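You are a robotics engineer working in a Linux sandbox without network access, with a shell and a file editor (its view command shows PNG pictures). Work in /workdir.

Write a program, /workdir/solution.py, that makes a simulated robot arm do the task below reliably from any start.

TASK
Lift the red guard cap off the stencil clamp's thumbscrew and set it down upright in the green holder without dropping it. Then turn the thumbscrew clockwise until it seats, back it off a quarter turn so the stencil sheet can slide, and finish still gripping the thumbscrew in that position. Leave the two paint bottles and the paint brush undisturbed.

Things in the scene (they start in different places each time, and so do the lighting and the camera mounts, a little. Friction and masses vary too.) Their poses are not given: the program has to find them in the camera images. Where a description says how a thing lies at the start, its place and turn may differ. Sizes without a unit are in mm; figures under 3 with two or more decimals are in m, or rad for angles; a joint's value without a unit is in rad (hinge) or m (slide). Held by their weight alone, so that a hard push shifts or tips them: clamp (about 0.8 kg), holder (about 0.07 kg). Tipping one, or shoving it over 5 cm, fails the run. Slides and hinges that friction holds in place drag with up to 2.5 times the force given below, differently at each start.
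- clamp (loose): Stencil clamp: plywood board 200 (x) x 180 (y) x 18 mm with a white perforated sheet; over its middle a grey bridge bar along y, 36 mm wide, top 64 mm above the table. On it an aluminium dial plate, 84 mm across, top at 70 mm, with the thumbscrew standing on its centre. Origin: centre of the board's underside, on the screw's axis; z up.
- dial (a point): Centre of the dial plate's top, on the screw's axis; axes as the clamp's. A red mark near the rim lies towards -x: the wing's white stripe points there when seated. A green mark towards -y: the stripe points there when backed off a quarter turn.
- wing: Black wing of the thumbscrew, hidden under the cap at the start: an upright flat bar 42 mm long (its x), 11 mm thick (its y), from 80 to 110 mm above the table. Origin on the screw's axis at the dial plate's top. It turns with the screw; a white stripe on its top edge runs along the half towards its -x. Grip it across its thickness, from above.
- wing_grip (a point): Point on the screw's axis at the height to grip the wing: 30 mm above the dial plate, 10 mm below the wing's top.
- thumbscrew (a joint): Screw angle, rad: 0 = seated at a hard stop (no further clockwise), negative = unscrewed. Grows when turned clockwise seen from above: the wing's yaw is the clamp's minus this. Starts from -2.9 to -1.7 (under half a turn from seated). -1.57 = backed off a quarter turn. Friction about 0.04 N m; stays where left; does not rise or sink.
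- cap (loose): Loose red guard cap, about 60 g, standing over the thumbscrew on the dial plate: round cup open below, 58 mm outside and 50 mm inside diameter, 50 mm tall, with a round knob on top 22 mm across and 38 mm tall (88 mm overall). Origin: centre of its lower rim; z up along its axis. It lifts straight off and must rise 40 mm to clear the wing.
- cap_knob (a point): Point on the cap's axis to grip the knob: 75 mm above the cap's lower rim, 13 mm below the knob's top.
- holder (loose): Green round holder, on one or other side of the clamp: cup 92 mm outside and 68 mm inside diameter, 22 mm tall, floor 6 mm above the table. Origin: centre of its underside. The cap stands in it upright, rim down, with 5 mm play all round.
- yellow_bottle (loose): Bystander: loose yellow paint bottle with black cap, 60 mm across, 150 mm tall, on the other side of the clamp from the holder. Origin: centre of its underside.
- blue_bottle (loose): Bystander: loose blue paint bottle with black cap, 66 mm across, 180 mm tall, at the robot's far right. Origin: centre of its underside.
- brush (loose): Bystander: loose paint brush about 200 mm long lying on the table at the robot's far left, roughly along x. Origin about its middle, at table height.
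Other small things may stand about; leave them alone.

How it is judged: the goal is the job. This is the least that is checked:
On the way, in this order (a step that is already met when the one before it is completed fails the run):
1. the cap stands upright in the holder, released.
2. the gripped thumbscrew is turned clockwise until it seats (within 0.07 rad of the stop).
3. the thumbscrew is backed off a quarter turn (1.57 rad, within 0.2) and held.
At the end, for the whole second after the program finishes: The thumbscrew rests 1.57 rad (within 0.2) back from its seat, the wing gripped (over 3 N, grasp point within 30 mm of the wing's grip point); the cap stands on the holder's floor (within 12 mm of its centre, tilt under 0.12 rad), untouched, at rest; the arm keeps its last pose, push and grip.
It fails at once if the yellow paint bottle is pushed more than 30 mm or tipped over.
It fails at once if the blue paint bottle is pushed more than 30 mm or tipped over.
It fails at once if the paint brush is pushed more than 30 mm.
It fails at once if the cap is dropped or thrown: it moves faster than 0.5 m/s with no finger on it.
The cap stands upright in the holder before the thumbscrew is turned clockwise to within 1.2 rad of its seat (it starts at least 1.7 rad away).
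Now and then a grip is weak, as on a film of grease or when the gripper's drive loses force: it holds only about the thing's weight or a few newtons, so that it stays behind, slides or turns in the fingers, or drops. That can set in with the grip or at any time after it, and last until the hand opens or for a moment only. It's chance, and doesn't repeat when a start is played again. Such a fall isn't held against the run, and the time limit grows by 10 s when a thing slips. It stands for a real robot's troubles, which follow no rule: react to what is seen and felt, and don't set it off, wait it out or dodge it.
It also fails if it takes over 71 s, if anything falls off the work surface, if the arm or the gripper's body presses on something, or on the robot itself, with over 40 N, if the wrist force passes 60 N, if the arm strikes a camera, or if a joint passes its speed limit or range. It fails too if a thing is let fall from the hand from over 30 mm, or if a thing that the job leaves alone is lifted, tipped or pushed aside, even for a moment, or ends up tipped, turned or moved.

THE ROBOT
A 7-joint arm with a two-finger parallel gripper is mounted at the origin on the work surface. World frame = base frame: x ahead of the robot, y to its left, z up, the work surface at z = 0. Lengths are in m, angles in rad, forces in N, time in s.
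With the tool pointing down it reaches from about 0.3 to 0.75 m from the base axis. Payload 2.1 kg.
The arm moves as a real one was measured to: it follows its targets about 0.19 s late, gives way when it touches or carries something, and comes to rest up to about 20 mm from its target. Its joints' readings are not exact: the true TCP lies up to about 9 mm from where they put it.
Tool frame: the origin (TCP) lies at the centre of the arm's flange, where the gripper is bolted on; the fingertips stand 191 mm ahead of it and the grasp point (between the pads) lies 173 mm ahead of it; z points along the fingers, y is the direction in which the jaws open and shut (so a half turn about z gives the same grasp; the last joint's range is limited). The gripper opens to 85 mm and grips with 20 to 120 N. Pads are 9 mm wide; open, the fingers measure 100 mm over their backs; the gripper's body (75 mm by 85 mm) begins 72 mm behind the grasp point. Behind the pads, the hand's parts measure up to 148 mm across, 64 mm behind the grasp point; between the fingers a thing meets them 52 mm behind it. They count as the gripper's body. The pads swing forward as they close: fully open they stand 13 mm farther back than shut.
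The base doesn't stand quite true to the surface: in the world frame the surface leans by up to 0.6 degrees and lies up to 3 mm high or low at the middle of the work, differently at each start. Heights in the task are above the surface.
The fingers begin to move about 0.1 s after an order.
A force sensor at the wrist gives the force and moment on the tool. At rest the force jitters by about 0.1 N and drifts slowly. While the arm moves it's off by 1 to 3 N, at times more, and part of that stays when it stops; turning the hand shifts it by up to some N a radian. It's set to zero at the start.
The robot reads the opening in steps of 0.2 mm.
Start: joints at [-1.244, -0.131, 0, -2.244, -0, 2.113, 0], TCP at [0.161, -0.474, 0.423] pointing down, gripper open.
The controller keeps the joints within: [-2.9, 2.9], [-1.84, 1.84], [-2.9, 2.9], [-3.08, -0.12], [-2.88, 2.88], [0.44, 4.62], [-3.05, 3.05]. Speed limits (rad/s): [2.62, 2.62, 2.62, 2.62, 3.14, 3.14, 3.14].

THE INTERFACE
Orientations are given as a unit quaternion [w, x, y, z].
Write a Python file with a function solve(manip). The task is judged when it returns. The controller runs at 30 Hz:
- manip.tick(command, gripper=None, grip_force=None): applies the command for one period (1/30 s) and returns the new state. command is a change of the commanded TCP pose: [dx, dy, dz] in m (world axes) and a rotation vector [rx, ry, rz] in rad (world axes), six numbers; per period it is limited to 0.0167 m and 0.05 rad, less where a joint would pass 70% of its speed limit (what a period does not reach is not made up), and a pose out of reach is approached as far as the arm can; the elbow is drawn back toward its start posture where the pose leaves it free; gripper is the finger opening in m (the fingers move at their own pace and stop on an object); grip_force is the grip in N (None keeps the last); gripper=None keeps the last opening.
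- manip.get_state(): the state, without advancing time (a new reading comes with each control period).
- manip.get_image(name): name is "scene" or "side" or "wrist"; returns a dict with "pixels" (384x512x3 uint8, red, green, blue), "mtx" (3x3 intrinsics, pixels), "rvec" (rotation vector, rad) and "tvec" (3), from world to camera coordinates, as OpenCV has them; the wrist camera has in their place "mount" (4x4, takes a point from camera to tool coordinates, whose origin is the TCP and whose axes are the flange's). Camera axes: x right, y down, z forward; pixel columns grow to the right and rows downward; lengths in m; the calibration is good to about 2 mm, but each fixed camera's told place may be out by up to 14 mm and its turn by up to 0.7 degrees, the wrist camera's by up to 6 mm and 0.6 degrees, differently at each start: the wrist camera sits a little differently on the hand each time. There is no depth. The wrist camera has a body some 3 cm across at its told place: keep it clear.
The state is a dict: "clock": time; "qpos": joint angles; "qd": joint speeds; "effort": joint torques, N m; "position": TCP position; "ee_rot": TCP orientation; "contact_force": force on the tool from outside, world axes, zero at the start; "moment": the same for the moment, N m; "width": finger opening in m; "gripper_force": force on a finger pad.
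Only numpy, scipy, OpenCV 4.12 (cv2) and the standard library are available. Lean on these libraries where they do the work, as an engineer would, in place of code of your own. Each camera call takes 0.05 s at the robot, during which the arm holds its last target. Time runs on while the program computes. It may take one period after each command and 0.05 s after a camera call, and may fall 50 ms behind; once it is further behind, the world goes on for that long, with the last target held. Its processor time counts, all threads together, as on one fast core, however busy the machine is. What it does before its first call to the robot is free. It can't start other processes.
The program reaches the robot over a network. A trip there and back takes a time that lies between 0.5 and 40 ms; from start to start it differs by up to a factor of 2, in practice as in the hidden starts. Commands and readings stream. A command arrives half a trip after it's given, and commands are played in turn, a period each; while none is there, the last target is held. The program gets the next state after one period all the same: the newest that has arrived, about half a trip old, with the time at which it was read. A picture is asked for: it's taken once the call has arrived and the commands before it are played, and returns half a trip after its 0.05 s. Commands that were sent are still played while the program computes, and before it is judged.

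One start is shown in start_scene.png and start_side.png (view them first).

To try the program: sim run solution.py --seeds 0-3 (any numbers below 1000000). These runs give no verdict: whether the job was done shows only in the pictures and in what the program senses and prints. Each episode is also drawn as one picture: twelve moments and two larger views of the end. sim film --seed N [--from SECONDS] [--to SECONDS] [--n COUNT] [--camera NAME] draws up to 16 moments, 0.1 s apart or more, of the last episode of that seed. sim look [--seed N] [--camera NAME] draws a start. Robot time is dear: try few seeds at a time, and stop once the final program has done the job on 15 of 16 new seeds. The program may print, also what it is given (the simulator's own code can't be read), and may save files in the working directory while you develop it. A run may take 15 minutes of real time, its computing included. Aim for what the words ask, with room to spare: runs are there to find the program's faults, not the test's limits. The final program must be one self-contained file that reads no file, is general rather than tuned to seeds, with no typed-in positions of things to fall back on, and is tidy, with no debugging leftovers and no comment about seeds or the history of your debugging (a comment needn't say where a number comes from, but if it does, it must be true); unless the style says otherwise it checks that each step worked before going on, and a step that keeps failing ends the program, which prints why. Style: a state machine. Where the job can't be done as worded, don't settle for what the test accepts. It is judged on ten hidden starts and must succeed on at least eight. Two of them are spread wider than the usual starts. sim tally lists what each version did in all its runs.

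View /workdir/start_scene.png

View /workdir/start_side.png

```bash
cd /workdir; ls -la; sim --help; sim run --help; sim look --help; sim film --help; nproc; python3 -V
```

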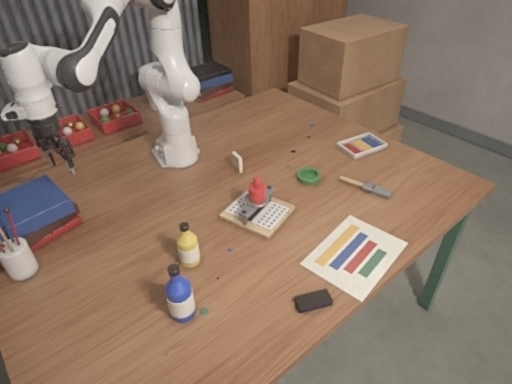

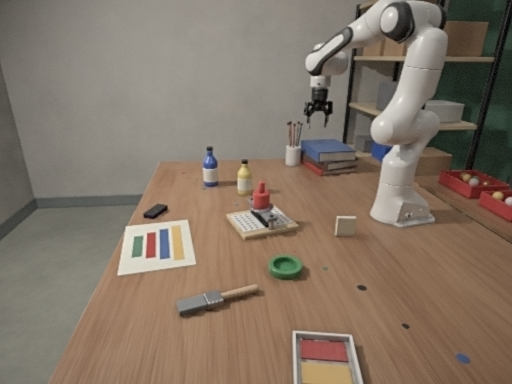

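```text
total 508
drwxr-xr-x  3 agent agent   4096 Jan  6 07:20 .
drwxr-xr-x 23 root  root    4096 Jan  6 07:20 ..
drwxr-xr-x  2 agent agent   4096 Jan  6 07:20 pics
-rw-r--r--  1 agent agent 255436 Jan  1  1970 start_scene.png
-rw-r--r--  1 agent agent 247368 Jan  1  1970 start_side.png
usage: sim [-h] {run,look,film,tally} ...

positional arguments:
  {run,look,film,tally}

options:
  -h, --help            show this help message and exit
usage: sim run [-h] [--seeds SEEDS] [--film] program

positional arguments:
  program

options:
  -h, --help     show this help message and exit
  --seeds SEEDS
  --film
usage: sim look [-h] [--seed SEED] [--camera CAMERA]

options:
  -h, --help       show this help message and exit
  --seed SEED
  --camera CAMERA
usage: sim film [-h] [--seed SEED] [--from START] [--to STOP] [--n N]
                [--camera CAMERA]

options:
  -h, --help       show this help message and exit
  --seed SEED
  --from START
  --to STOP
  --n N
  --camera CAMERA
4
Python 3.13.15
```

```bash
cd /workdir; for s in 1 2 3 4 5 6; do sim look --seed $s; done; sim look --seed 1 --camera wrist; ls pics; sim tally; python3 -c "import cv2,scipy,numpy;print(cv2.__version__,scipy.__version__,numpy.__version__)"; pip list 2>/dev/null
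```

```text
picture: /workdir/pics/look_1.png
picture: /workdir/pics/look_2.png
picture: /workdir/pics/look_3.png
picture: /workdir/pics/look_4.png
picture: /workdir/pics/look_5.png
picture: /workdir/pics/look_6.png
picture: /workdir/pics/look_7.png
look_1.png
look_2.png
look_3.png
look_4.png
look_5.png
look_6.png
look_7.png
no runs yet
4.12.0 1.16.1 2.3.5
```

```bash
cd /workdir; python3 -c "
import cv2,numpy as np
im=[cv2.imread(f'pics/look_{i}.png') for i in range(1,8)]
print([i.shape for i in im])
"
```

View /workdir/pics/look_1.png

View /workdir/pics/look_7.png

```text
[(384, 512, 3), (384, 512, 3), (384, 512, 3), (384, 512, 3), (384, 512, 3), (384, 512, 3), (384, 512, 3)]
```

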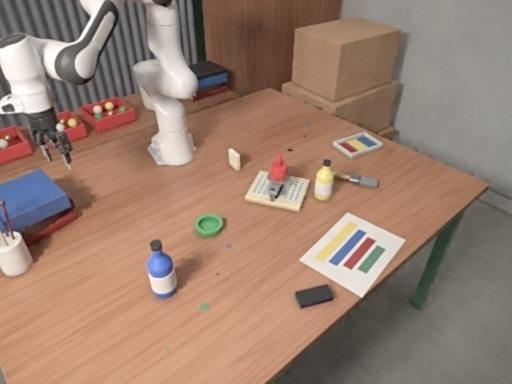

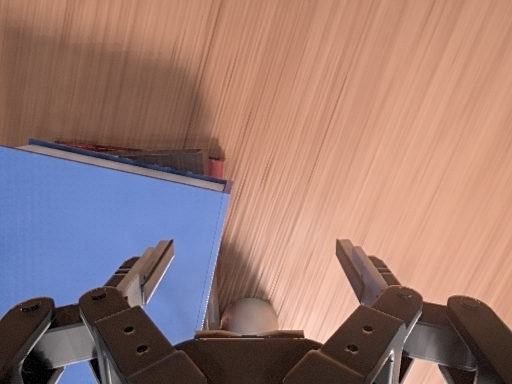

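```bash
cd /workdir; python3 -c "
import cv2,numpy as np
im=[cv2.imread(f'pics/look_{i}.png') for i in range(1,7)]
cv2.imwrite('m.png',np.vstack([np.hstack(im[:3]),np.hstack(im[3:])]))
"
cat > probe.py <<'E'
import numpy as np, pickle
def solve(manip):
    np.set_printoptions(precision=4,suppress=True)
    s=manip.get_state(); print(s)
    for n in ['scene','side','wrist']:
        d=manip.get_image(n); print(n,{k:np.array(v) for k,v in d.items() if k!='pixels'})
E
sim run probe.py --seeds 0
```

View /workdir/m.png

```text
seed 0: ran (1.45 s)
  peaks (forces smoothed over 0.04 s; joint_speed as a share of its limit): {'wrist_N': 0.05, 'joint_speed': 0.0}
  printed:
    {'clock': 0.0, 'qpos': array([-1.244 , -0.1284,  0.0001, -2.2449, -0.    ,  2.1126,  0.0001]), 'qd': array([-0.0009, -0.001 , -0.0006, -0.0002,  0.0006,  0.0015,  0.0003]), 'effort': array([ -0.0458, -26.7768,  -0.1656,  23.5491,   0.6848,   2.5125,
            -0.0157]), 'position': array([ 0.1605, -0.4735,  0.4208]), 'ee_rot': array([-0.0011,  0.8127, -0.5827, -0.0016]), 'contact_force': array([0., 0., 0.]), 'moment': array([-0.0019, -0.0012, -0.0029]), 'gripper_force': 0.0, 'width': 0.085466}
    scene {'mtx': array([[386.3983,   0.    , 257.1021],
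           [  0.    , 386.3983, 190.8274],
           [  0.    ,   0.    ,   1.    ]]), 'rvec': array([ 2.0656,  0.9592, -0.4555]), 'tvec': array([-0.3276, -0.1485,  1.6464])}
    side {'mtx': array([[337.0848,   0.    , 254.2164],
           [  0.    , 337.0848, 190.713 ],
           [  0.    ,   0.    ,   1.    ]]), 'rvec': array([ 0.088 ,  2.5441, -1.7197]), 'tvec': array([0.5197, 0.0957, 1.216 ])}
    wrist {'mtx': array([[322.5746,   0.    , 261.2693],
           [  0.    , 322.5746, 186.6773],
           [  0.    ,   0.    ,   1.    ]]), 'mount': array([[-0.0004,  0.9675,  0.2529, -0.0704],
           [-1.    , -0.0005,  0.0004, -0.0003],
           [ 0.0005, -0.2529,  0.9675,  0.0205],
           [ 0.    ,  0.    ,  0.    ,  1.    ]])}
1 run
```

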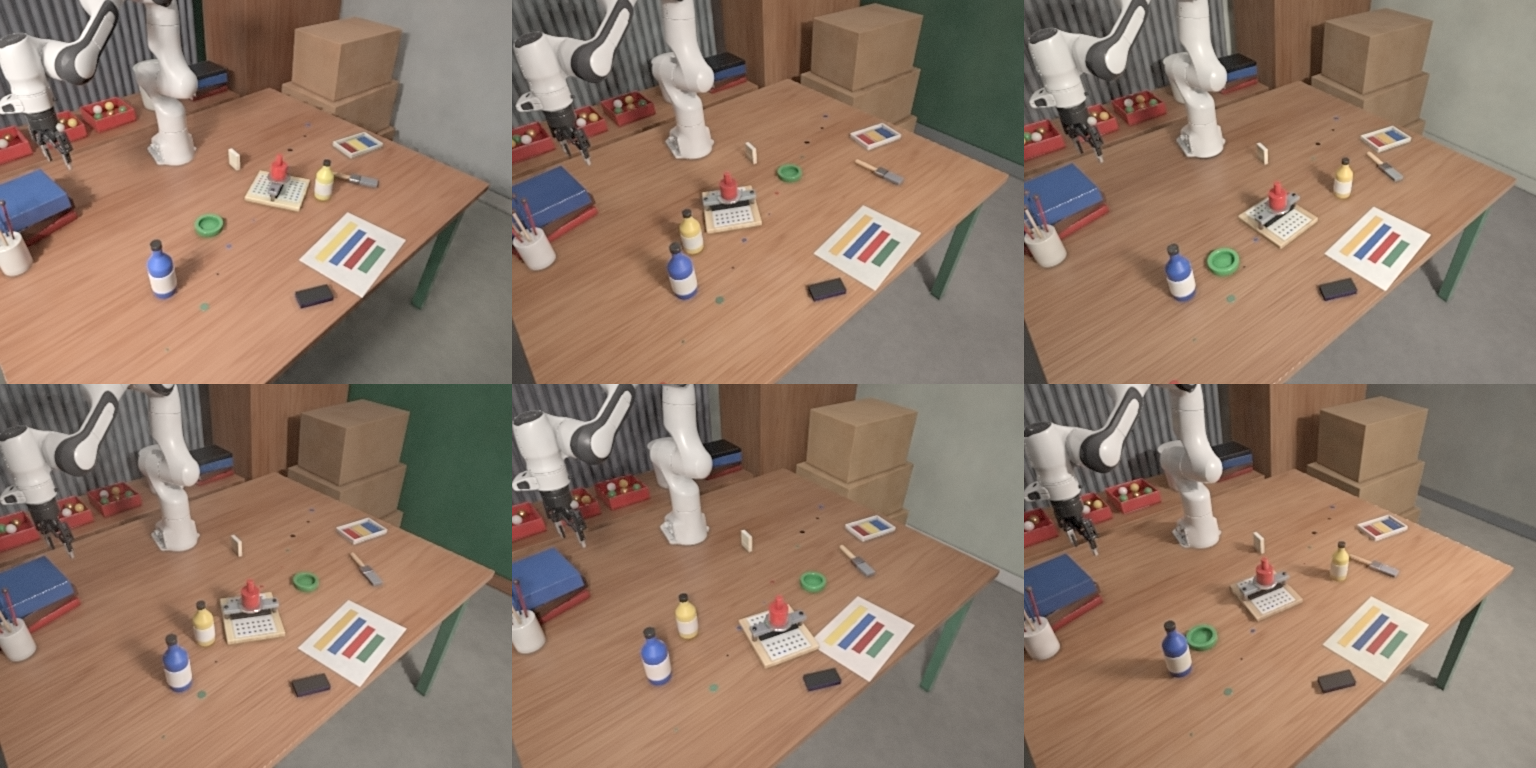

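```bash
cd /workdir; mkdir -p data; cat > probe.py <<'E'
import numpy as np, pickle, cv2, time
from scipy.spatial.transform import Rotation as Rot
def down(yaw): return Rot.from_euler('z',yaw)*Rot.from_euler('x',np.pi)
def solve(manip):
    np.set_printoptions(precision=4,suppress=True)
    s=manip.get_state(); log=[]; ims=[]
    def snap(n,tag):
        d=manip.get_image(n); ims.append((tag,n,d,manip.get_state())); return d
    d=snap('scene','start'); snap('side','start'); snap('wrist','start')
    hsv=cv2.cvtColor(d['pixels'],cv2.COLOR_RGB2HSV)
    R=cv2.Rodrigues(np.array(d['rvec']))[0]; C=-R.T@d['tvec']
    def find(m,z):
        n,l,st,ce=cv2.connectedComponentsWithStats(m.astype(np.uint8)); best=None
        for i in range(1,n):
            r=R.T@np.linalg.solve(d['mtx'],[*ce[i],1]); p=C+r*(z-C[2])/r[2]
            if .33<p[0]<.68 and abs(p[1])<.4 and (best is None or st[i,4]>best[0]): best=(st[i,4],p)
        print(best); return best[1]
    cap=find(((hsv[...,0]<5)|(hsv[...,0]>172))&(hsv[...,1]>130),.105)
    hol=find((hsv[...,0]>50)&(hsv[...,0]<85)&(hsv[...,1]>90),.015)
    P=s['position'].copy(); Q=Rot.from_quat(s['ee_rot'],scalar_first=True)
    def move(p,yaw,T,hold,g=None):
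        nonlocal P,Q
        dp=np.array(p)-P; dr=(down(yaw)*Q.inv()).as_rotvec(); n=int(T*30); u=np.linspace(0,1,n+1); u=u*u*(3-2*u)
        for k in list(np.diff(u))+[0]*int(hold*30):
            st=manip.tick(np.r_[dp*k,dr*k],g); P=P+dp*k; Q=Rot.from_rotvec(dr*k)*Q
            log.append((P.copy(),Q.as_quat(scalar_first=True),st))
        print(p,yaw,'err',st['position']-P,(Rot.from_quat(st['ee_rot'],scalar_first=True)*Q.inv()).as_rotvec(),st['contact_force'],st['moment'])
    x,y=cap[:2]
    move([x,y,.45],0,2.5,1); snap('wrist','hi')
    move([x,y,.37],0,1,1); snap('wrist','lo'); snap('scene','lo');snap('side','lo')
    move([x+.003,y,.37],0,.3,1)
    move([x+.006,y,.37],0,.3,1)
    move([x,y,.37],1.5,1.6,1); snap('wrist','lo90')
    move([x,y,.37],-1.5+.001,3.2,1); snap('wrist','lo-90')
    move([x,y,.37],0,1.6,1,0.0); snap('wrist','closed')
    move([hol[0],hol[1],.37],0,1.5,1,0.04); snap('wrist','hol')
    move([hol[0],hol[1],.29],0,1.,1,0.085); snap('wrist','hol2')
    pickle.dump((log,ims),open(f'data/probe_{int(cap[0]*1000)}.pkl','wb'))
E
sim run probe.py --seeds 6; ls data
```

```text
seed 6: ran (23.91 s)
  peaks (forces smoothed over 0.04 s; joint_speed as a share of its limit): {'wrist_N': 1.08, 'joint_speed': 0.44}
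  printed:
    (np.int32(238), array([ 0.4588, -0.0271,  0.105 ]))
    (np.int32(136), array([ 0.4845, -0.2957,  0.015 ]))
    [np.float64(0.45883776157258716), np.float64(-0.027073346729771353), 0.45] 0 err [-0.0049  0.0003 -0.004 ] [ 0.0106 -0.0167 -0.0061] [-4.3223 -1.1794 -0.2441] [-0.0242  0.1951 -0.0977]
    [np.float64(0.45883776157258716), np.float64(-0.027073346729771353), 0.37] 0 err [-0.0003 -0.0015 -0.0002] [0.0201 0.0094 0.0141] [-4.8368 -0.8957  0.1373] [-0.0521  0.1784 -0.1076]
    [np.float64(0.46183776157258716), np.float64(-0.027073346729771353), 0.37] 0 err [-0.0031 -0.0013  0.0004] [0.0191 0.007  0.014 ] [-4.5408 -0.95   -0.031 ] [-0.0364  0.178  -0.1066]
    [np.float64(0.46483776157258716), np.float64(-0.027073346729771353), 0.37] 0 err [-0.0055 -0.0011 -0.0009] [0.0189 0.0063 0.014 ] [-4.4671 -1.0571  0.3266] [-0.0488  0.1803 -0.1015]
    [np.float64(0.45883776157258716), np.float64(-0.027073346729771353), 0.37] 1.5 err [ 0.0006  0.0005 -0.0009] [ 0.0171  0.0073 -0.0245] [-4.5803 -6.0847  0.0161] [-0.2798  0.1992 -0.2689]
    [np.float64(0.45883776157258716), np.float64(-0.027073346729771353), 0.37] -1.499 err [ 0.0004 -0.0022 -0.0013] [-0.0071  0.0093  0.0208] [ 0.7095 -0.6333  0.1316] [-0.0086 -0.0639  0.0032]
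    [np.float64(0.45883776157258716), np.float64(-0.027073346729771353), 0.37] 0 err [ 0.0006  0.0006 -0.0008] [ 0.0122  0.0072 -0.0241] [-4.6294 -0.9024 -0.0024] [-0.0183  0.1714 -0.0913]
    [np.float64(0.4844757021260534), np.float64(-0.2957313563566538), 0.37] 0 err [-0.0035  0.004  -0.004 ] [-0.0156 -0.0111 -0.0133] [-4.7108 -0.7939 -0.008 ] [ 0.0082  0.2058 -0.0966]
    [np.float64(0.4844757021260534), np.float64(-0.2957313563566538), 0.29] 0 err [ 0.0008  0.0014 -0.0021] [-0.0024  0.0167 -0.0137] [-4.7107 -0.8561 -0.0232] [-0.0078  0.1741 -0.1072]
seed 6 drawn, picture: /workdir/pics/film_2_6.png
1 run
probe_458.pkl
```

```bash
cd /workdir; cat > v.py <<'E'
import pickle,cv2,numpy as np,sys
def mont(L,n=3,f='m.png'):
    L=list(L)
    while len(L)%n: L.append(np.zeros_like(L[0]))
    cv2.imwrite(f,np.vstack([np.hstack(L[i:i+n]) for i in range(0,len(L),n)])[...,::-1])
E
python3 -c "
from v import *
np.set_printoptions(precision=4,suppress=True,linewidth=200)
from scipy.spatial.transform import Rotation as Rot
log,ims=pickle.load(open('data/probe_458.pkl','rb'))
mont([i[2]['pixels'] for i in ims[2:]])
print(ims[2][2]['mount'],ims[2][2]['mtx'])
for P,Q,s in log[::6]:
    print('%.2f'%s['clock'],P,np.round((s['position']-P)*1000,1),(Rot.from_quat(s['ee_rot'],scalar_first=True)*Rot.from_quat(Q,scalar_first=True).inv()).as_rotvec().round(3),s['contact_force'].round(1),s['moment'].round(3),round(s['qpos'][6],3),s['width'],round(s['gripper_force'],1))
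"
```

View /workdir/m.png

```text
[[-0.0004  0.9675  0.2529 -0.0704]
 [-1.     -0.0005  0.0004 -0.0003]
 [ 0.0005 -0.2529  0.9675  0.0205]
 [ 0.      0.      0.      1.    ]] [[322.5746   0.     261.2693]
 [  0.     322.5746 186.6773]
 [  0.       0.       1.    ]]
0.18 [ 0.1606 -0.4733  0.4209] [-0.1 -0.2 -0. ] [ 0.     0.    -0.001] [-0.1  0.1  0. ] [-0.003  0.004 -0.002] -0.0 0.085466 0.0
0.38 [ 0.1678 -0.4626  0.4216] [ -7.1 -10.8  -0.9] [ 0.    0.   -0.03] [-0.2 -0.1  0.1] [-0.019  0.029 -0.006] -0.0 0.085466 0.0
0.58 [ 0.1843 -0.438   0.4232] [-15.9 -30.3  -5.4] [ 0.006  0.003 -0.079] [-0.1 -0.5  0.2] [-0.071  0.056  0.006] -0.001 0.085466 0.0
0.78 [ 0.2082 -0.4021  0.4255] [-19.6 -45.6  -8.9] [ 0.01   0.009 -0.112] [-2.3 -1.4  1.5] [-0.062  0.049  0.005] -0.016 0.085466 0.0
0.98 [ 0.2378 -0.3578  0.4284] [-21.  -54.1  -8.4] [ 0.004  0.009 -0.134] [-2.1  0.2 -0.1] [-0.04   0.043  0.008] -0.039 0.085466 0.0
1.18 [ 0.2713 -0.3078  0.4317] [-22.1 -57.9  -7.6] [-0.001  0.004 -0.149] [-0.9  0.5  1.4] [-0.019  0.073  0.003] -0.066 0.085466 0.0
1.38 [ 0.3067 -0.2548  0.4351] [-23.  -57.9  -7. ] [-0.001  0.002 -0.158] [-1.2 -1.2 -0.7] [ 0.003  0.084 -0.014] -0.09 0.085466 0.0
1.58 [ 0.3422 -0.2015  0.4386] [-23.6 -55.   -6.4] [-0.004 -0.001 -0.159] [-2.4 -1.4  1. ] [ 0.019  0.094 -0.024] -0.107 0.085466 0.0
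1.78 [ 0.3761 -0.1508  0.4419] [-23.9 -49.8  -6.2] [-0.008 -0.005 -0.154] [-3.   1.5  0.3] [ 0.015  0.091 -0.038] -0.116 0.085466 0.0
1.98 [ 0.4065 -0.1054  0.4449] [-27.3 -41.6  -8.7] [-0.012 -0.006 -0.141] [-3.7  0.1 -1.1] [ 0.051  0.128 -0.046] -0.121 0.085466 0.0
2.18 [ 0.4315 -0.0679  0.4473] [-29.5 -32.   -5.6] [-0.022 -0.015 -0.122] [-3.  -0.  -1.8] [ 0.058  0.17  -0.072] -0.123 0.085466 0.0
2.38 [ 0.4494 -0.0412  0.4491] [-25.3 -22.   -3.6] [-0.017 -0.021 -0.096] [-4.6  0.3 -0.5] [ 0.054  0.184 -0.086] -0.126 0.085466 0.0
2.58 [ 0.4582 -0.028   0.4499] [-16.5 -10.4  -3.7] [-0.003 -0.021 -0.063] [-3.9 -0.9  0.8] [ 0.033  0.175 -0.092] -0.13 0.085466 0.0
2.78 [ 0.4588 -0.0271  0.45  ] [-6.9  1.2 -4.3] [ 0.005 -0.018 -0.03 ] [-4.1 -1.3  0. ] [ 0.023  0.181 -0.091] -0.131 0.085466 0.0
2.98 [ 0.4588 -0.0271  0.45  ] [-4.6  2.2 -4.7] [ 0.007 -0.016 -0.02 ] [-4.4 -1.2  0.1] [-0.027  0.191 -0.089] -0.131 0.085466 0.0
3.18 [ 0.4588 -0.0271  0.45  ] [-4.7  0.8 -4.3] [ 0.008 -0.017 -0.017] [-4.3 -0.8  0.3] [-0.03   0.206 -0.095] -0.131 0.085466 0.0
3.38 [ 0.4588 -0.0271  0.45  ] [-4.8  0.5 -4. ] [ 0.009 -0.017 -0.012] [-4.3 -1.1 -0.1] [-0.036  0.192 -0.088] -0.131 0.085466 0.0
3.58 [ 0.4588 -0.0271  0.45  ] [-4.9  0.5 -3.9] [ 0.01  -0.017 -0.007] [-4.5 -1.2  0.1] [-0.035  0.199 -0.094] -0.131 0.085466 0.0
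3.83 [ 0.4588 -0.0271  0.4461] [-4.9  0.1 -0.1] [ 0.012 -0.016 -0.003] [-4.5 -1.  -0.1] [-0.031  0.208 -0.091] -0.131 0.085466 0.0
4.03 [ 0.4588 -0.0271  0.4293] [-4.3 -0.  14.3] [ 0.013 -0.011  0.001] [-4.7 -1.4  0.3] [-0.031  0.194 -0.102] -0.131 0.085466 0.0
4.23 [ 0.4588 -0.0271  0.406 ] [-2.2 -0.6 25.1] [0.017 0.    0.006] [-4.2 -0.8  0.8] [-0.049  0.173 -0.087] -0.131 0.085466 0.0
4.43 [ 0.4588 -0.0271  0.384 ] [-1.  -1.3 22.9] [0.018 0.004 0.01 ] [-4.6 -0.2  0.5] [-0.057  0.178 -0.093] -0.131 0.085466 0.0
4.63 [ 0.4588 -0.0271  0.371 ] [-0.8 -1.7 12.7] [0.019 0.008 0.013] [-5.  -1.1  0.2] [-0.041  0.187 -0.1  ] -0.129 0.085466 0.0
4.83 [ 0.4588 -0.0271  0.37  ] [-0.6 -1.6  0.6] [0.02  0.011 0.014] [-4.2 -0.9 -0.5] [-0.04   0.173 -0.1  ] -0.126 0.085466 0.0
5.03 [ 0.4588 -0.0271  0.37  ] [-0.3 -1.5 -0.6] [0.02  0.01  0.014] [-4.7 -1.1  0.3] [-0.045  0.181 -0.099] -0.124 0.085466 0.0
5.23 [ 0.4588 -0.0271  0.37  ] [-0.3 -1.5 -0.4] [0.02  0.01  0.014] [-4.7 -1.  -0.1] [-0.05   0.181 -0.104] -0.122 0.085466 0.0
5.43 [ 0.4588 -0.0271  0.37  ] [-0.3 -1.5 -0.3] [0.02  0.01  0.014] [-4.8 -1.   0.1] [-0.047  0.18  -0.11 ] -0.12 0.085466 0.0
5.63 [ 0.4588 -0.0271  0.37  ] [-0.3 -1.5 -0.2] [0.02  0.009 0.014] [-4.5 -0.9  0.2] [-0.055  0.185 -0.106] -0.118 0.085466 0.0
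5.99 [ 0.4601 -0.0271  0.37  ] [-1.6 -1.4 -0. ] [0.02  0.009 0.014] [-4.7 -0.9  0.1] [-0.046  0.176 -0.106] -0.116 0.085466 0.0
6.19 [ 0.4618 -0.0271  0.37  ] [-3.2 -1.4  0.1] [0.019 0.008 0.014] [-4.9 -1.   0.1] [-0.048  0.176 -0.102] -0.114 0.085466 0.0
6.39 [ 0.4618 -0.0271  0.37  ] [-3.1 -1.3  0.3] [0.019 0.007 0.014] [-4.7 -1.   0.2] [-0.045  0.189 -0.104] -0.112 0.085466 0.0
6.59 [ 0.4618 -0.0271  0.37  ] [-3.1 -1.3  0.3] [0.019 0.007 0.014] [-4.6 -0.9  0.1] [-0.046  0.18  -0.096] -0.111 0.085466 0.0
6.79 [ 0.4618 -0.0271  0.37  ] [-3.2 -1.3  0.4] [0.019 0.007 0.014] [-4.5 -1.   0.3] [-0.043  0.171 -0.104] -0.11 0.085466 0.0
6.99 [ 0.4618 -0.0271  0.37  ] [-3.2 -1.3  0.4] [0.019 0.007 0.014] [-4.8 -1.   0.1] [-0.039  0.181 -0.099] -0.108 0.085466 0.0
7.19 [ 0.4619 -0.0271  0.37  ] [-3.3 -1.3  0.4] [0.019 0.007 0.014] [-4.7 -0.9  0.2] [-0.039  0.177 -0.102] -0.107 0.085466 0.0
7.39 [ 0.4645 -0.0271  0.37  ] [-5.7 -1.3  0.3] [0.019 0.007 0.014] [-4.7 -0.8  0.2] [-0.046  0.18  -0.106] -0.106 0.085466 0.0
7.59 [ 0.4648 -0.0271  0.37  ] [-5.7 -1.2 -0.3] [0.019 0.006 0.014] [-4.8 -1.3  0.3] [-0.045  0.179 -0.091] -0.105 0.085466 0.0
7.79 [ 0.4648 -0.0271  0.37  ] [-5.5 -1.2 -0.9] [0.019 0.006 0.014] [-4.4 -1.1  0.3] [-0.047  0.18  -0.099] -0.104 0.085466 0.0
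7.99 [ 0.4648 -0.0271  0.37  ] [-5.5 -1.1 -0.9] [0.019 0.006 0.014] [-4.6 -0.8  0.2] [-0.048  0.176 -0.1  ] -0.103 0.085466 0.0
8.19 [ 0.4648 -0.0271  0.37  ] [-5.5 -1.2 -0.9] [0.019 0.006 0.014] [-4.6 -1.   0.5] [-0.047  0.179 -0.102] -0.102 0.085466 0.0
8.39 [ 0.4648 -0.0271  0.37  ] [-5.5 -1.1 -0.9] [0.019 0.006 0.014] [-4.5 -1.   0.1] [-0.045  0.177 -0.102] -0.102 0.085466 0.0
8.59 [ 0.4647 -0.0271  0.37  ] [-5.4 -1.1 -0.9] [ 0.019  0.006 -0.015] [-4.6 -1.1  0.4] [-0.038  0.177 -0.107] -0.101 0.085466 0.0
8.79 [ 0.4642 -0.0271  0.37  ] [-4.8  0.2 -0.8] [ 0.013  0.008 -0.133] [-4.5 -1.   0.2] [-0.046  0.18  -0.108] -0.113 0.085466 0.0
8.99 [ 0.4633 -0.0271  0.37  ] [-3.8  1.6 -0.8] [ 0.012  0.008 -0.224] [-4.5 -1.3  0.5] [-0.046  0.192 -0.12 ] -0.237 0.085466 0.0
9.19 [ 0.4622 -0.0271  0.37  ] [-2.8  0.9 -0.8] [ 0.013  0.009 -0.277] [-5.  -2.9  1. ] [-0.087  0.204 -0.153] -0.452 0.085466 0.0
9.39 [ 0.4611 -0.0271  0.37  ] [-1.7  0.5 -0.8] [ 0.015  0.009 -0.294] [-4.7 -3.7 -0.7] [-0.128  0.227 -0.175] -0.713 0.085466 0.0
9.59 [ 0.4601 -0.0271  0.37  ] [-0.7  0.3 -0.8] [ 0.016  0.009 -0.276] [-5.  -4.4 -0.1] [-0.175  0.231 -0.207] -0.984 0.085466 0.0
9.79 [ 0.4593 -0.0271  0.37  ] [ 0.1  0.3 -0.9] [ 0.017  0.009 -0.224] [-4.7 -5.1  0.8] [-0.224  0.238 -0.231] -1.23 0.085466 0.0
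9.99 [ 0.4589 -0.0271  0.37  ] [ 0.5  0.3 -0.9] [ 0.017  0.008 -0.138] [-5.2 -5.8 -0.5] [-0.254  0.214 -0.244] -1.418 0.085466 0.0
10.19 [ 0.4588 -0.0271  0.37  ] [ 0.6  0.5 -0.9] [ 0.017  0.007 -0.05 ] [-4.7 -6.2  0. ] [-0.269  0.202 -0.257] -1.513 0.085466 0.0
10.39 [ 0.4588 -0.0271  0.37  ] [ 0.6  0.5 -0.9] [ 0.017  0.007 -0.029] [-4.8 -6.3 -0.3] [-0.274  0.207 -0.265] -1.533 0.085466 0.0
10.59 [ 0.4588 -0.0271  0.37  ] [ 0.6  0.5 -0.9] [ 0.017  0.007 -0.026] [-4.7 -6.4  0.1] [-0.28   0.208 -0.266] -1.536 0.085466 0.0
10.79 [ 0.4588 -0.0271  0.37  ] [ 0.6  0.5 -1. ] [ 0.017  0.007 -0.025] [-4.6 -6.3  0.2] [-0.271  0.201 -0.259] -1.537 0.085466 0.0
10.99 [ 0.4588 -0.0271  0.37  ] [ 0.6  0.5 -0.9] [ 0.017  0.007 -0.025] [-4.8 -6.1  0.1] [-0.278  0.203 -0.268] -1.538 0.085466 0.0
11.24 [ 0.4588 -0.0271  0.37  ] [ 0.6  0.5 -0.9] [ 0.017  0.007 -0.009] [-4.7 -6.2 -0. ] [-0.28   0.201 -0.262] -1.538 0.085466 0.0
11.44 [ 0.4588 -0.0271  0.37  ] [ 0.6  0.5 -0.9] [0.017 0.006 0.066] [-4.8 -6.2  0. ] [-0.276  0.207 -0.267] -1.537 0.085466 0.0
11.64 [ 0.4588 -0.0271  0.37  ] [ 0.5  0.1 -0.9] [0.018 0.006 0.136] [-4.5 -6.2  0.2] [-0.261  0.205 -0.257] -1.477 0.085466 0.0
11.84 [ 0.4588 -0.0271  0.37  ] [ 0.5 -0.5 -0.9] [0.016 0.005 0.186] [-3.8 -6.   0.2] [-0.237  0.218 -0.251] -1.35 0.085466 0.0
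12.04 [ 0.4588 -0.0271  0.37  ] [ 0.5 -0.3 -0.8] [0.014 0.006 0.226] [-5.7 -4.8  0.1] [-0.204  0.233 -0.232] -1.173 0.085466 0.0
12.24 [ 0.4588 -0.0271  0.37  ] [ 0.5 -0.2 -0.7] [0.01  0.006 0.257] [-5.4 -4.9 -0.1] [-0.17   0.226 -0.22 ] -0.959 0.085466 0.0
12.44 [ 0.4588 -0.0271  0.37  ] [ 0.5 -0.3 -0.8] [0.007 0.006 0.279] [-5.  -3.5  0.5] [-0.122  0.227 -0.193] -0.715 0.085466 0.0
12.64 [ 0.4588 -0.0271  0.37  ] [ 0.5 -0.3 -0.8] [0.003 0.007 0.293] [-4.9 -3.2  0.6] [-0.067  0.208 -0.158] -0.452 0.085466 0.0
12.84 [ 0.4588 -0.0271  0.37  ] [ 0.5 -0.3 -0.8] [-0.     0.008  0.298] [-6.  -1.3 -0.3] [-0.018  0.18  -0.118] -0.177 0.085466 0.0
13.04 [ 0.4588 -0.0271  0.37  ] [ 0.5 -0.3 -0.9] [-0.002  0.009  0.294] [-4.1 -1.3 -1.3] [ 0.011  0.14  -0.08 ] 0.101 0.085466 0.0
13.24 [ 0.4588 -0.0271  0.37  ] [ 0.5 -0.3 -1. ] [-0.004  0.009  0.281] [-3.1 -0.1 -0.7] [ 0.031  0.094 -0.052] 0.372 0.085466 0.0
13.44 [ 0.4588 -0.0271  0.37  ] [ 0.5 -0.4 -1.1] [-0.005  0.01   0.26 ] [-3.   0.3 -0.3] [ 0.045  0.056 -0.026] 0.629 0.085466 0.0
13.64 [ 0.4588 -0.0271  0.37  ] [ 0.5 -0.4 -1.2] [-0.006  0.01   0.229] [-0.7  0.5 -0.3] [ 0.038  0.021 -0.009] 0.862 0.085466 0.0
13.84 [ 0.4588 -0.0271  0.37  ] [ 0.6 -0.4 -1.3] [-0.007  0.01   0.191] [-0.2 -0.2  0.9] [ 0.035 -0.021 -0.009] 1.064 0.085466 0.0
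14.04 [ 0.4588 -0.0271  0.37  ] [ 0.5 -0.5 -1.3] [-0.008  0.01   0.144] [ 0.1 -0.5  0. ] [ 0.014 -0.039 -0.003] 1.224 0.085466 0.0
14.24 [ 0.4588 -0.0271  0.37  ] [ 0.6 -0.5 -1.3] [-0.008  0.01   0.088] [ 0.5 -0.4  0.3] [ 0.005 -0.052  0.002] 1.335 0.085466 0.0
14.44 [ 0.4588 -0.0271  0.37  ] [ 0.6 -0.5 -1.3] [-0.008  0.009  0.039] [ 0.4  0.2 -0.3] [ 0.005 -0.059 -0.   ] 1.388 0.085466 0.0
14.64 [ 0.4588 -0.0271  0.37  ] [ 0.5 -0.6 -1.3] [-0.008  0.01   0.027] [ 0.6 -0.4 -0.1] [-0.005 -0.049 -0.002] 1.4 0.085466 0.0
14.84 [ 0.4588 -0.0271  0.37  ] [ 0.6 -0.6 -1.3] [-0.008  0.009  0.025] [ 0.5 -0.4 -0. ] [-0.002 -0.055 -0.003] 1.402 0.085466 0.0
15.04 [ 0.4588 -0.0271  0.37  ] [ 0.5 -1.  -1.3] [-0.008  0.009  0.023] [ 0.4 -0.3  0.2] [ 0.004 -0.059  0.001] 1.403 0.085466 0.0
15.24 [ 0.4588 -0.0271  0.37  ] [ 0.4 -2.1 -1.3] [-0.007  0.009  0.021] [ 0.6 -0.3  0. ] [-0.016 -0.063 -0.013] 1.403 0.085466 0.0
15.49 [ 0.4588 -0.0271  0.37  ] [ 0.4 -2.2 -1.2] [-0.006  0.009 -0.009] [ 0.8 -0.5 -0.2] [-0.008 -0.073 -0.007] 1.403 0.08184200000000001 0.0
15.69 [ 0.4588 -0.0271  0.37  ] [ 0.5 -0.4 -1.1] [-0.005  0.008 -0.129] [ 0.8 -0.2  0. ] [-0.005 -0.074 -0.006] 1.389 0.051944000000000004 0.0
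15.89 [ 0.4588 -0.0271  0.37  ] [ 0.6  1.2 -1. ] [-0.003  0.008 -0.221] [ 0.1 -0.5 -0.8] [ 0.003 -0.053  0.003] 1.263 0.022046000000000003 0.0
16.09 [ 0.4588 -0.0271  0.37  ] [ 0.6  0.5 -0.9] [ 0.001  0.008 -0.274] [-1.4  0.9  0.7] [ 0.013 -0.011 -0.   ] 1.048 0.0 0.0
16.29 [ 0.4588 -0.0271  0.37  ] [ 0.5  0.1 -0.8] [ 0.006  0.008 -0.292] [-2.  -1.1 -0.7] [ 0.01   0.031 -0.002] 0.787 0.0 0.0
16.49 [ 0.4588 -0.0271  0.37  ] [ 0.5  0.2 -0.8] [ 0.009  0.008 -0.275] [-2.1  0.7 -0.1] [ 0.016  0.076 -0.03 ] 0.516 0.0 0.0
16.69 [ 0.4588 -0.0271  0.37  ] [ 0.5  0.1 -0.8] [ 0.01   0.008 -0.224] [-2.7 -0.7 -0.5] [-0.001  0.112 -0.044] 0.269 0.0 0.0
16.89 [ 0.4588 -0.0271  0.37  ] [ 0.5  0.2 -0.8] [ 0.012  0.008 -0.138] [-3.7 -0.1  0.7] [-0.016  0.147 -0.071] 0.082 0.0 0.0
17.09 [ 0.4588 -0.0271  0.37  ] [ 0.6  0.4 -0.8] [ 0.013  0.007 -0.049] [-4.5 -0.8  0.5] [-0.037  0.169 -0.086] -0.013 0.0 0.0
17.29 [ 0.4588 -0.0271  0.37  ] [ 0.6  0.6 -0.8] [ 0.012  0.007 -0.029] [-4.9 -0.8 -0.1] [-0.034  0.175 -0.098] -0.033 0.0 0.0
17.49 [ 0.4588 -0.0271  0.37  ] [ 0.6  0.6 -0.8] [ 0.012  0.007 -0.025] [-4.2 -0.9 -0.1] [-0.026  0.16  -0.096] -0.037 0.0 0.0
17.69 [ 0.4588 -0.0271  0.37  ] [ 0.6  0.5 -0.8] [ 0.012  0.007 -0.025] [-4.7 -0.8  0.1] [-0.018  0.162 -0.095] -0.037 0.0 0.0
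17.89 [ 0.4588 -0.0271  0.37  ] [ 0.6  0.6 -0.8] [ 0.012  0.007 -0.024] [-4.5 -1.  -0.2] [-0.028  0.166 -0.102] -0.038 0.0 0.0
18.14 [ 0.4594 -0.0331  0.37  ] [ 0.   6.6 -0.8] [ 0.012  0.007 -0.024] [-4.4 -1.   0.1] [-0.036  0.161 -0.098] -0.038 0.0036240000000000005 0.0
18.34 [ 0.4621 -0.061   0.37  ] [-2.9 30.5 -0.8] [ 0.012  0.007 -0.02 ] [-5.1 -0.6 -0.3] [ 0.066  0.16  -0.093] -0.049 0.033371000000000005 0.0
18.54 [ 0.4663 -0.1048  0.37  ] [-8.8 47.8 -0.9] [ 0.013  0.005 -0.018] [-4.9  0.8 -0.7] [ 0.037  0.189 -0.089] -0.104 0.040015 0.0
18.74 [ 0.4712 -0.1569  0.37  ] [-13.   53.9   0.1] [ 0.016 -0.001 -0.021] [-4.  -0.9  0.5] [-0.004  0.187 -0.099] -0.196 0.040015 0.0
18.94 [ 0.4763 -0.2097  0.37  ] [-14.3  54.1   0.9] [ 0.013 -0.009 -0.021] [-5.5 -0.3  0.4] [-0.02   0.202 -0.103] -0.299 0.040015 0.0
19.14 [ 0.4806 -0.2554  0.37  ] [-14.   47.7   0.5] [-0.    -0.014 -0.019] [-6.3 -1.1 -0.6] [-0.032  0.204 -0.104] -0.397 0.040015 0.0
19.34 [ 0.4836 -0.2865  0.37  ] [-12.1  34.   -0.8] [-0.015 -0.017 -0.017] [-4.2 -1.6 -0.5] [-0.051  0.208 -0.112] -0.476 0.040015 0.0
19.54 [ 0.4845 -0.2957  0.37  ] [-8.5 13.4 -2.5] [-0.019 -0.014 -0.017] [-4.3 -2.   0.3] [-0.06   0.198 -0.106] -0.529 0.040015 0.0
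19.74 [ 0.4845 -0.2957  0.37  ] [-5.5  3.  -3.9] [-0.02  -0.01  -0.017] [-4.4 -1.4  0.1] [-0.037  0.2   -0.11 ] -0.544 0.040015 0.0
19.94 [ 0.4845 -0.2957  0.37  ] [-3.8  3.8 -3.9] [-0.019 -0.009 -0.014] [-4.6 -0.8 -0.1] [ 0.014  0.203 -0.102] -0.544 0.040015 0.0
20.14 [ 0.4845 -0.2957  0.37  ] [-3.4  4.3 -3.8] [-0.018 -0.01  -0.013] [-4.4 -0.7  0.1] [ 0.017  0.206 -0.112] -0.544 0.040015 0.0
20.34 [ 0.4845 -0.2957  0.37  ] [-3.5  4.  -3.9] [-0.017 -0.011 -0.013] [-4.6 -0.8  0. ] [ 0.007  0.21  -0.103] -0.544 0.040015 0.0
20.59 [ 0.4845 -0.2957  0.3697] [-3.5  3.9 -3.8] [-0.015 -0.011 -0.013] [-4.5 -0.7  0.3] [ 0.013  0.215 -0.104] -0.544 0.040015 0.0
20.79 [ 0.4845 -0.2957  0.359 ] [-3.4  3.9  6.7] [-0.014 -0.011 -0.013] [-4.6 -1.   0.3] [ 0.001  0.211 -0.105] -0.544 0.058437 0.0
20.99 [ 0.4845 -0.2957  0.338 ] [-3.1  3.7 20.5] [-0.008 -0.    -0.013] [-5.2 -0.6  0.7] [-0.007  0.208 -0.096] -0.544 0.084862 0.0
21.19 [ 0.4845 -0.2957  0.3144] [-1.1  2.5 25.4] [-0.006  0.011 -0.013] [-4.5 -1.3 -0.1] [-0.024  0.167 -0.103] -0.544 0.085013 0.0
21.39 [ 0.4845 -0.2957  0.2959] [-0.   2.1 18.3] [-0.008  0.017 -0.013] [-3.6 -0.1  0.2] [-0.006  0.174 -0.099] -0.544 0.085013 0.0
21.59 [ 0.4845 -0.2957  0.29  ] [0.4 1.9 4.6] [-0.008  0.02  -0.013] [-4.5 -1.4 -0.1] [-0.011  0.164 -0.106] -0.544 0.085013 0.0
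21.79 [ 0.4845 -0.2957  0.29  ] [ 0.8  1.7 -1.9] [-0.007  0.021 -0.013] [-4.3 -1.   0. ] [-0.016  0.156 -0.095] -0.544 0.085013 0.0
21.99 [ 0.4845 -0.2957  0.29  ] [ 0.8  1.5 -1.8] [-0.006  0.019 -0.013] [-4.5 -0.7  0.1] [-0.008  0.156 -0.099] -0.544 0.085013 0.0
22.19 [ 0.4845 -0.2957  0.29  ] [ 0.8  1.4 -1.9] [-0.005  0.018 -0.013] [-4.7 -0.8  0.5] [-0.007  0.163 -0.096] -0.544 0.085013 0.0
22.39 [ 0.4845 -0.2957  0.29  ] [ 0.8  1.4 -2. ] [-0.003  0.017 -0.014] [-4.7 -1.  -0.1] [-0.02   0.167 -0.103] -0.544 0.085013 0.0
```

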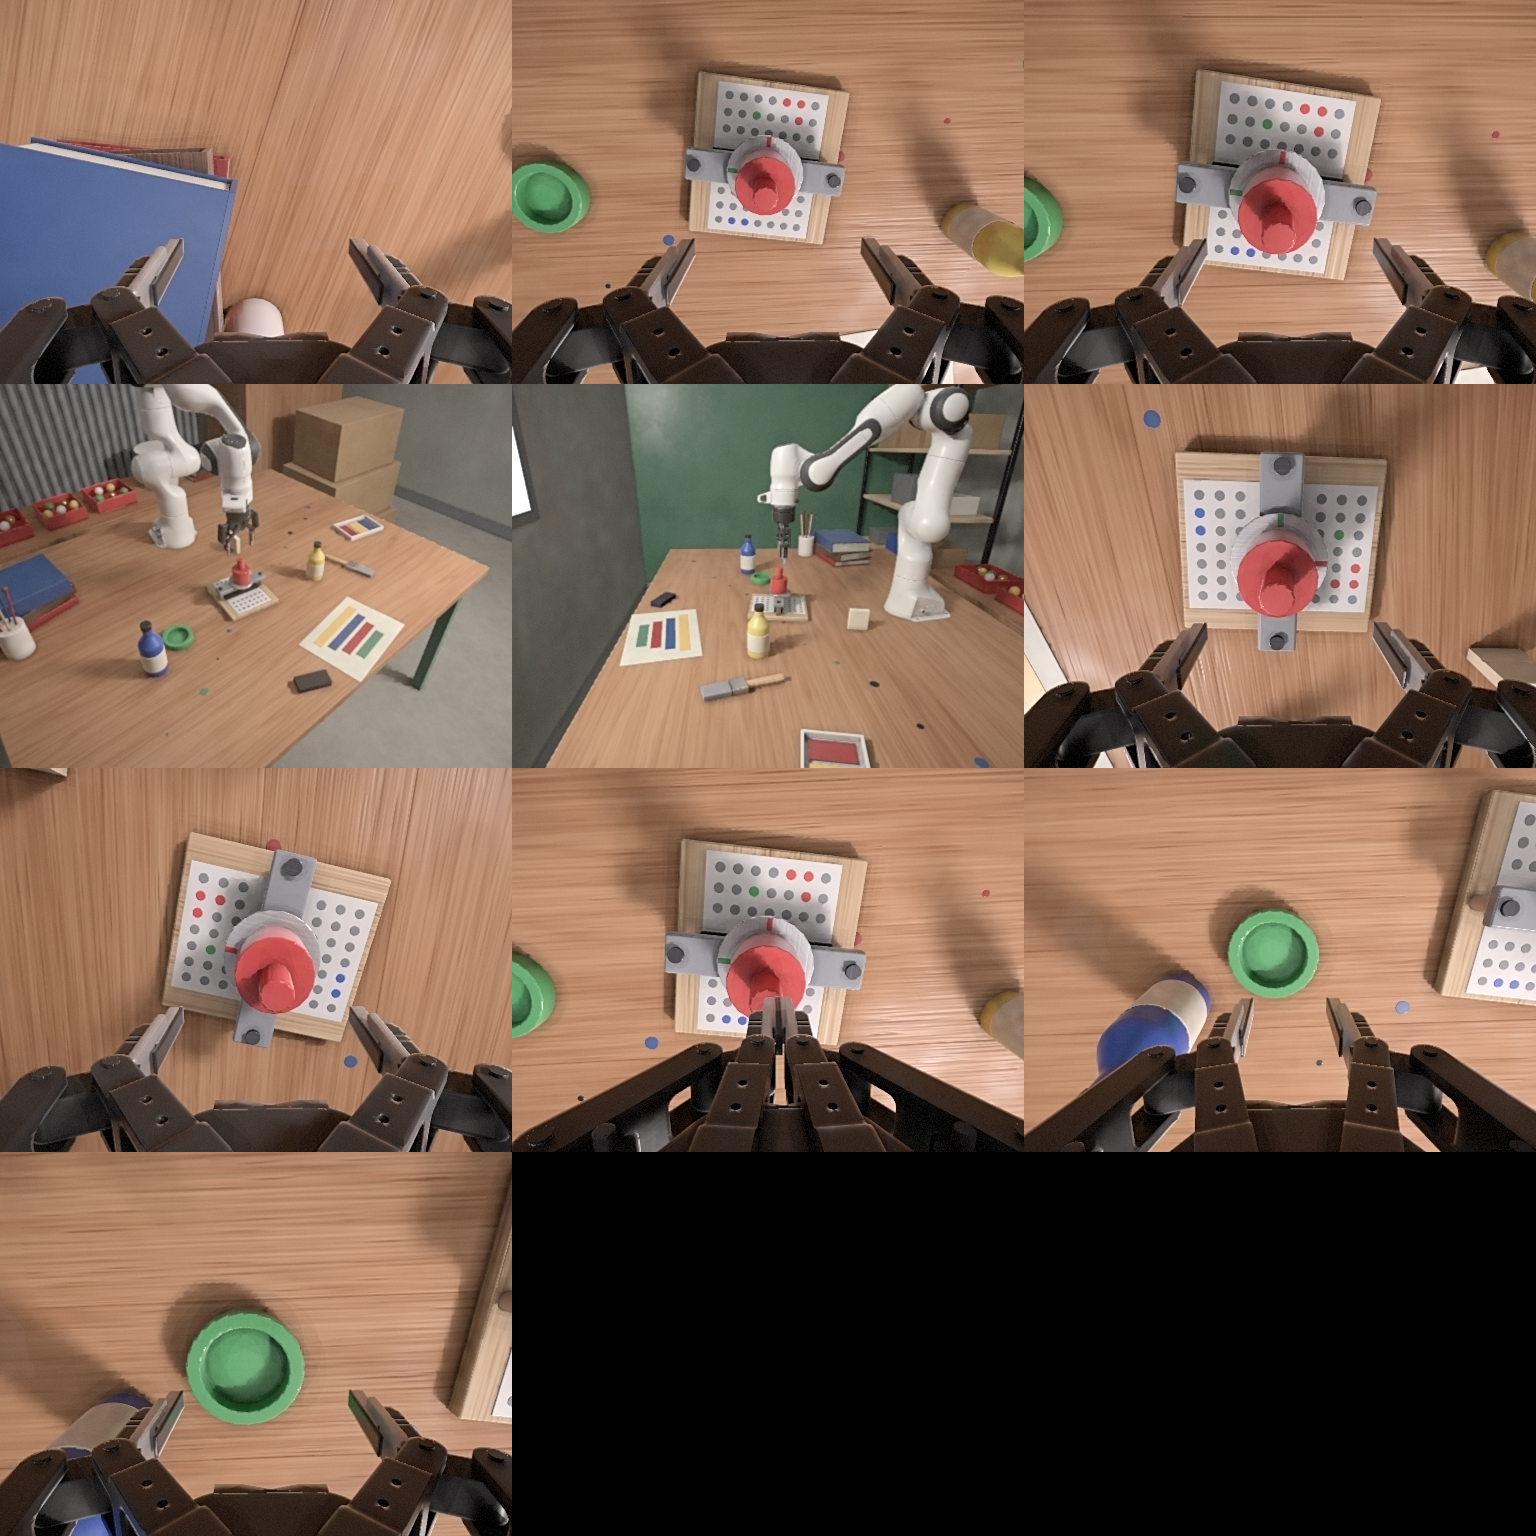

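```bash
cd /workdir; cat > t1.py <<'E'
from v import *
import time
np.set_printoptions(precision=4,suppress=True,linewidth=200)
from scipy.spatial.transform import Rotation as Rot
from scipy.optimize import least_squares
log,ims=pickle.load(open('data/probe_458.pkl','rb'))
for P,Q,s in log[135:480:15]: print(s['qpos'])
im=ims[4][2]['pixels']; hsv=cv2.cvtColor(im,cv2.COLOR_RGB2HSV)
print(im[215,208:222]); print(im[160:185,255]);print(hsv[160:185,255].T)
for n,(y,x) in dict(table=(30,250),shadow=(60,140),cap=(210,230),knob=(235,255),hold=(220,10),finger=(340,140),pad=(255,175)).items(): print(n,im[y,x],hsv[y,x])
mont([cv2.resize(ims[k][2]['pixels'][y:y+160,x:x+160],None,fx=4,fy=4,interpolation=cv2.INTER_NEAREST) for k,y,x in[(4,120,175),(7,120,175),(11,135,165),(9,150,185)]],2)
E
python3 t1.py
```

View /workdir/m.png

```text
[-0.254  -0.195   0.1869 -2.4368  0.0698  2.233  -0.1276]
[-0.2229 -0.1836  0.1572 -2.4428  0.0618  2.2492 -0.1216]
[-0.1916 -0.1836  0.1263 -2.4428  0.0544  2.2492 -0.1159]
[-0.176  -0.1836  0.1114 -2.4428  0.0499  2.251  -0.1121]
[-0.1583 -0.1836  0.0939 -2.4428  0.0459  2.251  -0.1089]
[-0.1434 -0.1831  0.0793 -2.4428  0.0423  2.2518 -0.1063]
[-0.1309 -0.1794  0.0674 -2.4428  0.0392  2.2558 -0.1036]
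[-0.1206 -0.1794  0.0572 -2.4428  0.0369  2.2558 -0.1019]
[-0.1005 -0.1794  0.0432 -2.4428  0.0251  2.2557 -0.1603]
[-0.0529 -0.1794 -0.0061 -2.4428  0.0187  2.2557 -0.7128]
[-0.0062 -0.1794 -0.0528 -2.4428  0.0101  2.2558 -1.3334]
[ 0.003  -0.1794 -0.0614 -2.4428  0.0075  2.2558 -1.5327]
[ 0.003  -0.1794 -0.0613 -2.4428  0.0075  2.2558 -1.5374]
[ 0.003  -0.1794 -0.0614 -2.4428  0.0075  2.2558 -1.5368]
[-0.0156 -0.1794 -0.0448 -2.4428  0.0074  2.2558 -1.267 ]
[-0.0618 -0.1794  0.0019 -2.4428  0.0075  2.2558 -0.7155]
[-0.1114 -0.1794  0.0514 -2.4428  0.0078  2.2558 -0.0374]
[-0.1524 -0.1794  0.0922 -2.4428  0.0123  2.2558  0.6291]
[-0.1747 -0.1794  0.1142 -2.4428  0.0149  2.2558  1.1496]
[-0.1765 -0.1794  0.1159 -2.4428  0.0149  2.2558  1.3882]
[-0.1765 -0.1795  0.1156 -2.4428  0.0149  2.2558  1.4025]
[-0.1675 -0.1794  0.1033 -2.4429  0.0149  2.2558  1.4026]
[-0.1254 -0.1794  0.0677 -2.4428  0.0149  2.2558  1.1638]
[[195 187 188]
 [162 155 156]
 [179 169 171]
 [183 168 170]
 [196 171 173]
 [203 159 161]
 [146  80  82]
 [180  95  96]
 [192  91  92]
 [200  91  92]
 [202  90  91]
 [202  89  90]
 [199  86  87]
 [198  87  87]]
[[106  68  69]
 [ 97  60  61]
 [ 73  39  40]
 [ 74  44  45]
 [ 84  57  58]
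 [ 85  59  60]
 [ 93  64  65]
 [109  75  76]
 [120  80  81]
 [126  81  82]
 [131  83  84]
 [134  84  85]
 [134  84  84]
 [135  84  85]
 [135  83  83]
 [139  86  86]
 [141  84  84]
 [149  85  85]
 [147  73  73]
 [146  59  59]
 [187  86  87]
 [207  95  96]
 [207  89  89]
 [208  87  87]
 [204  82  83]]
[[179 179 179 179 179 179 179 179 179 179 179 179   0 179   0   0   0   0   0   0   0   0   0   0   0]
 [ 91  97 119 103  82  78  80  80  85  91  93  95  95  96  98  97 103 110 128 152 138 138 145 148 153]
 [106  97  73  74  84  85  93 109 120 126 131 134 134 135 135 139 141 149 147 146 187 207 207 208 204]]
table [180 134 104] [ 12 108 180]
shadow [127  90  67] [ 12 120 127]
cap [126  49  49] [  0 156 126]
knob [206  96  96] [  0 136 206]
hold [51 94 60] [ 66 117  94]
finger [41 27 19] [ 11 137  41]
pad [133 117 116] [  2  33 133]
```

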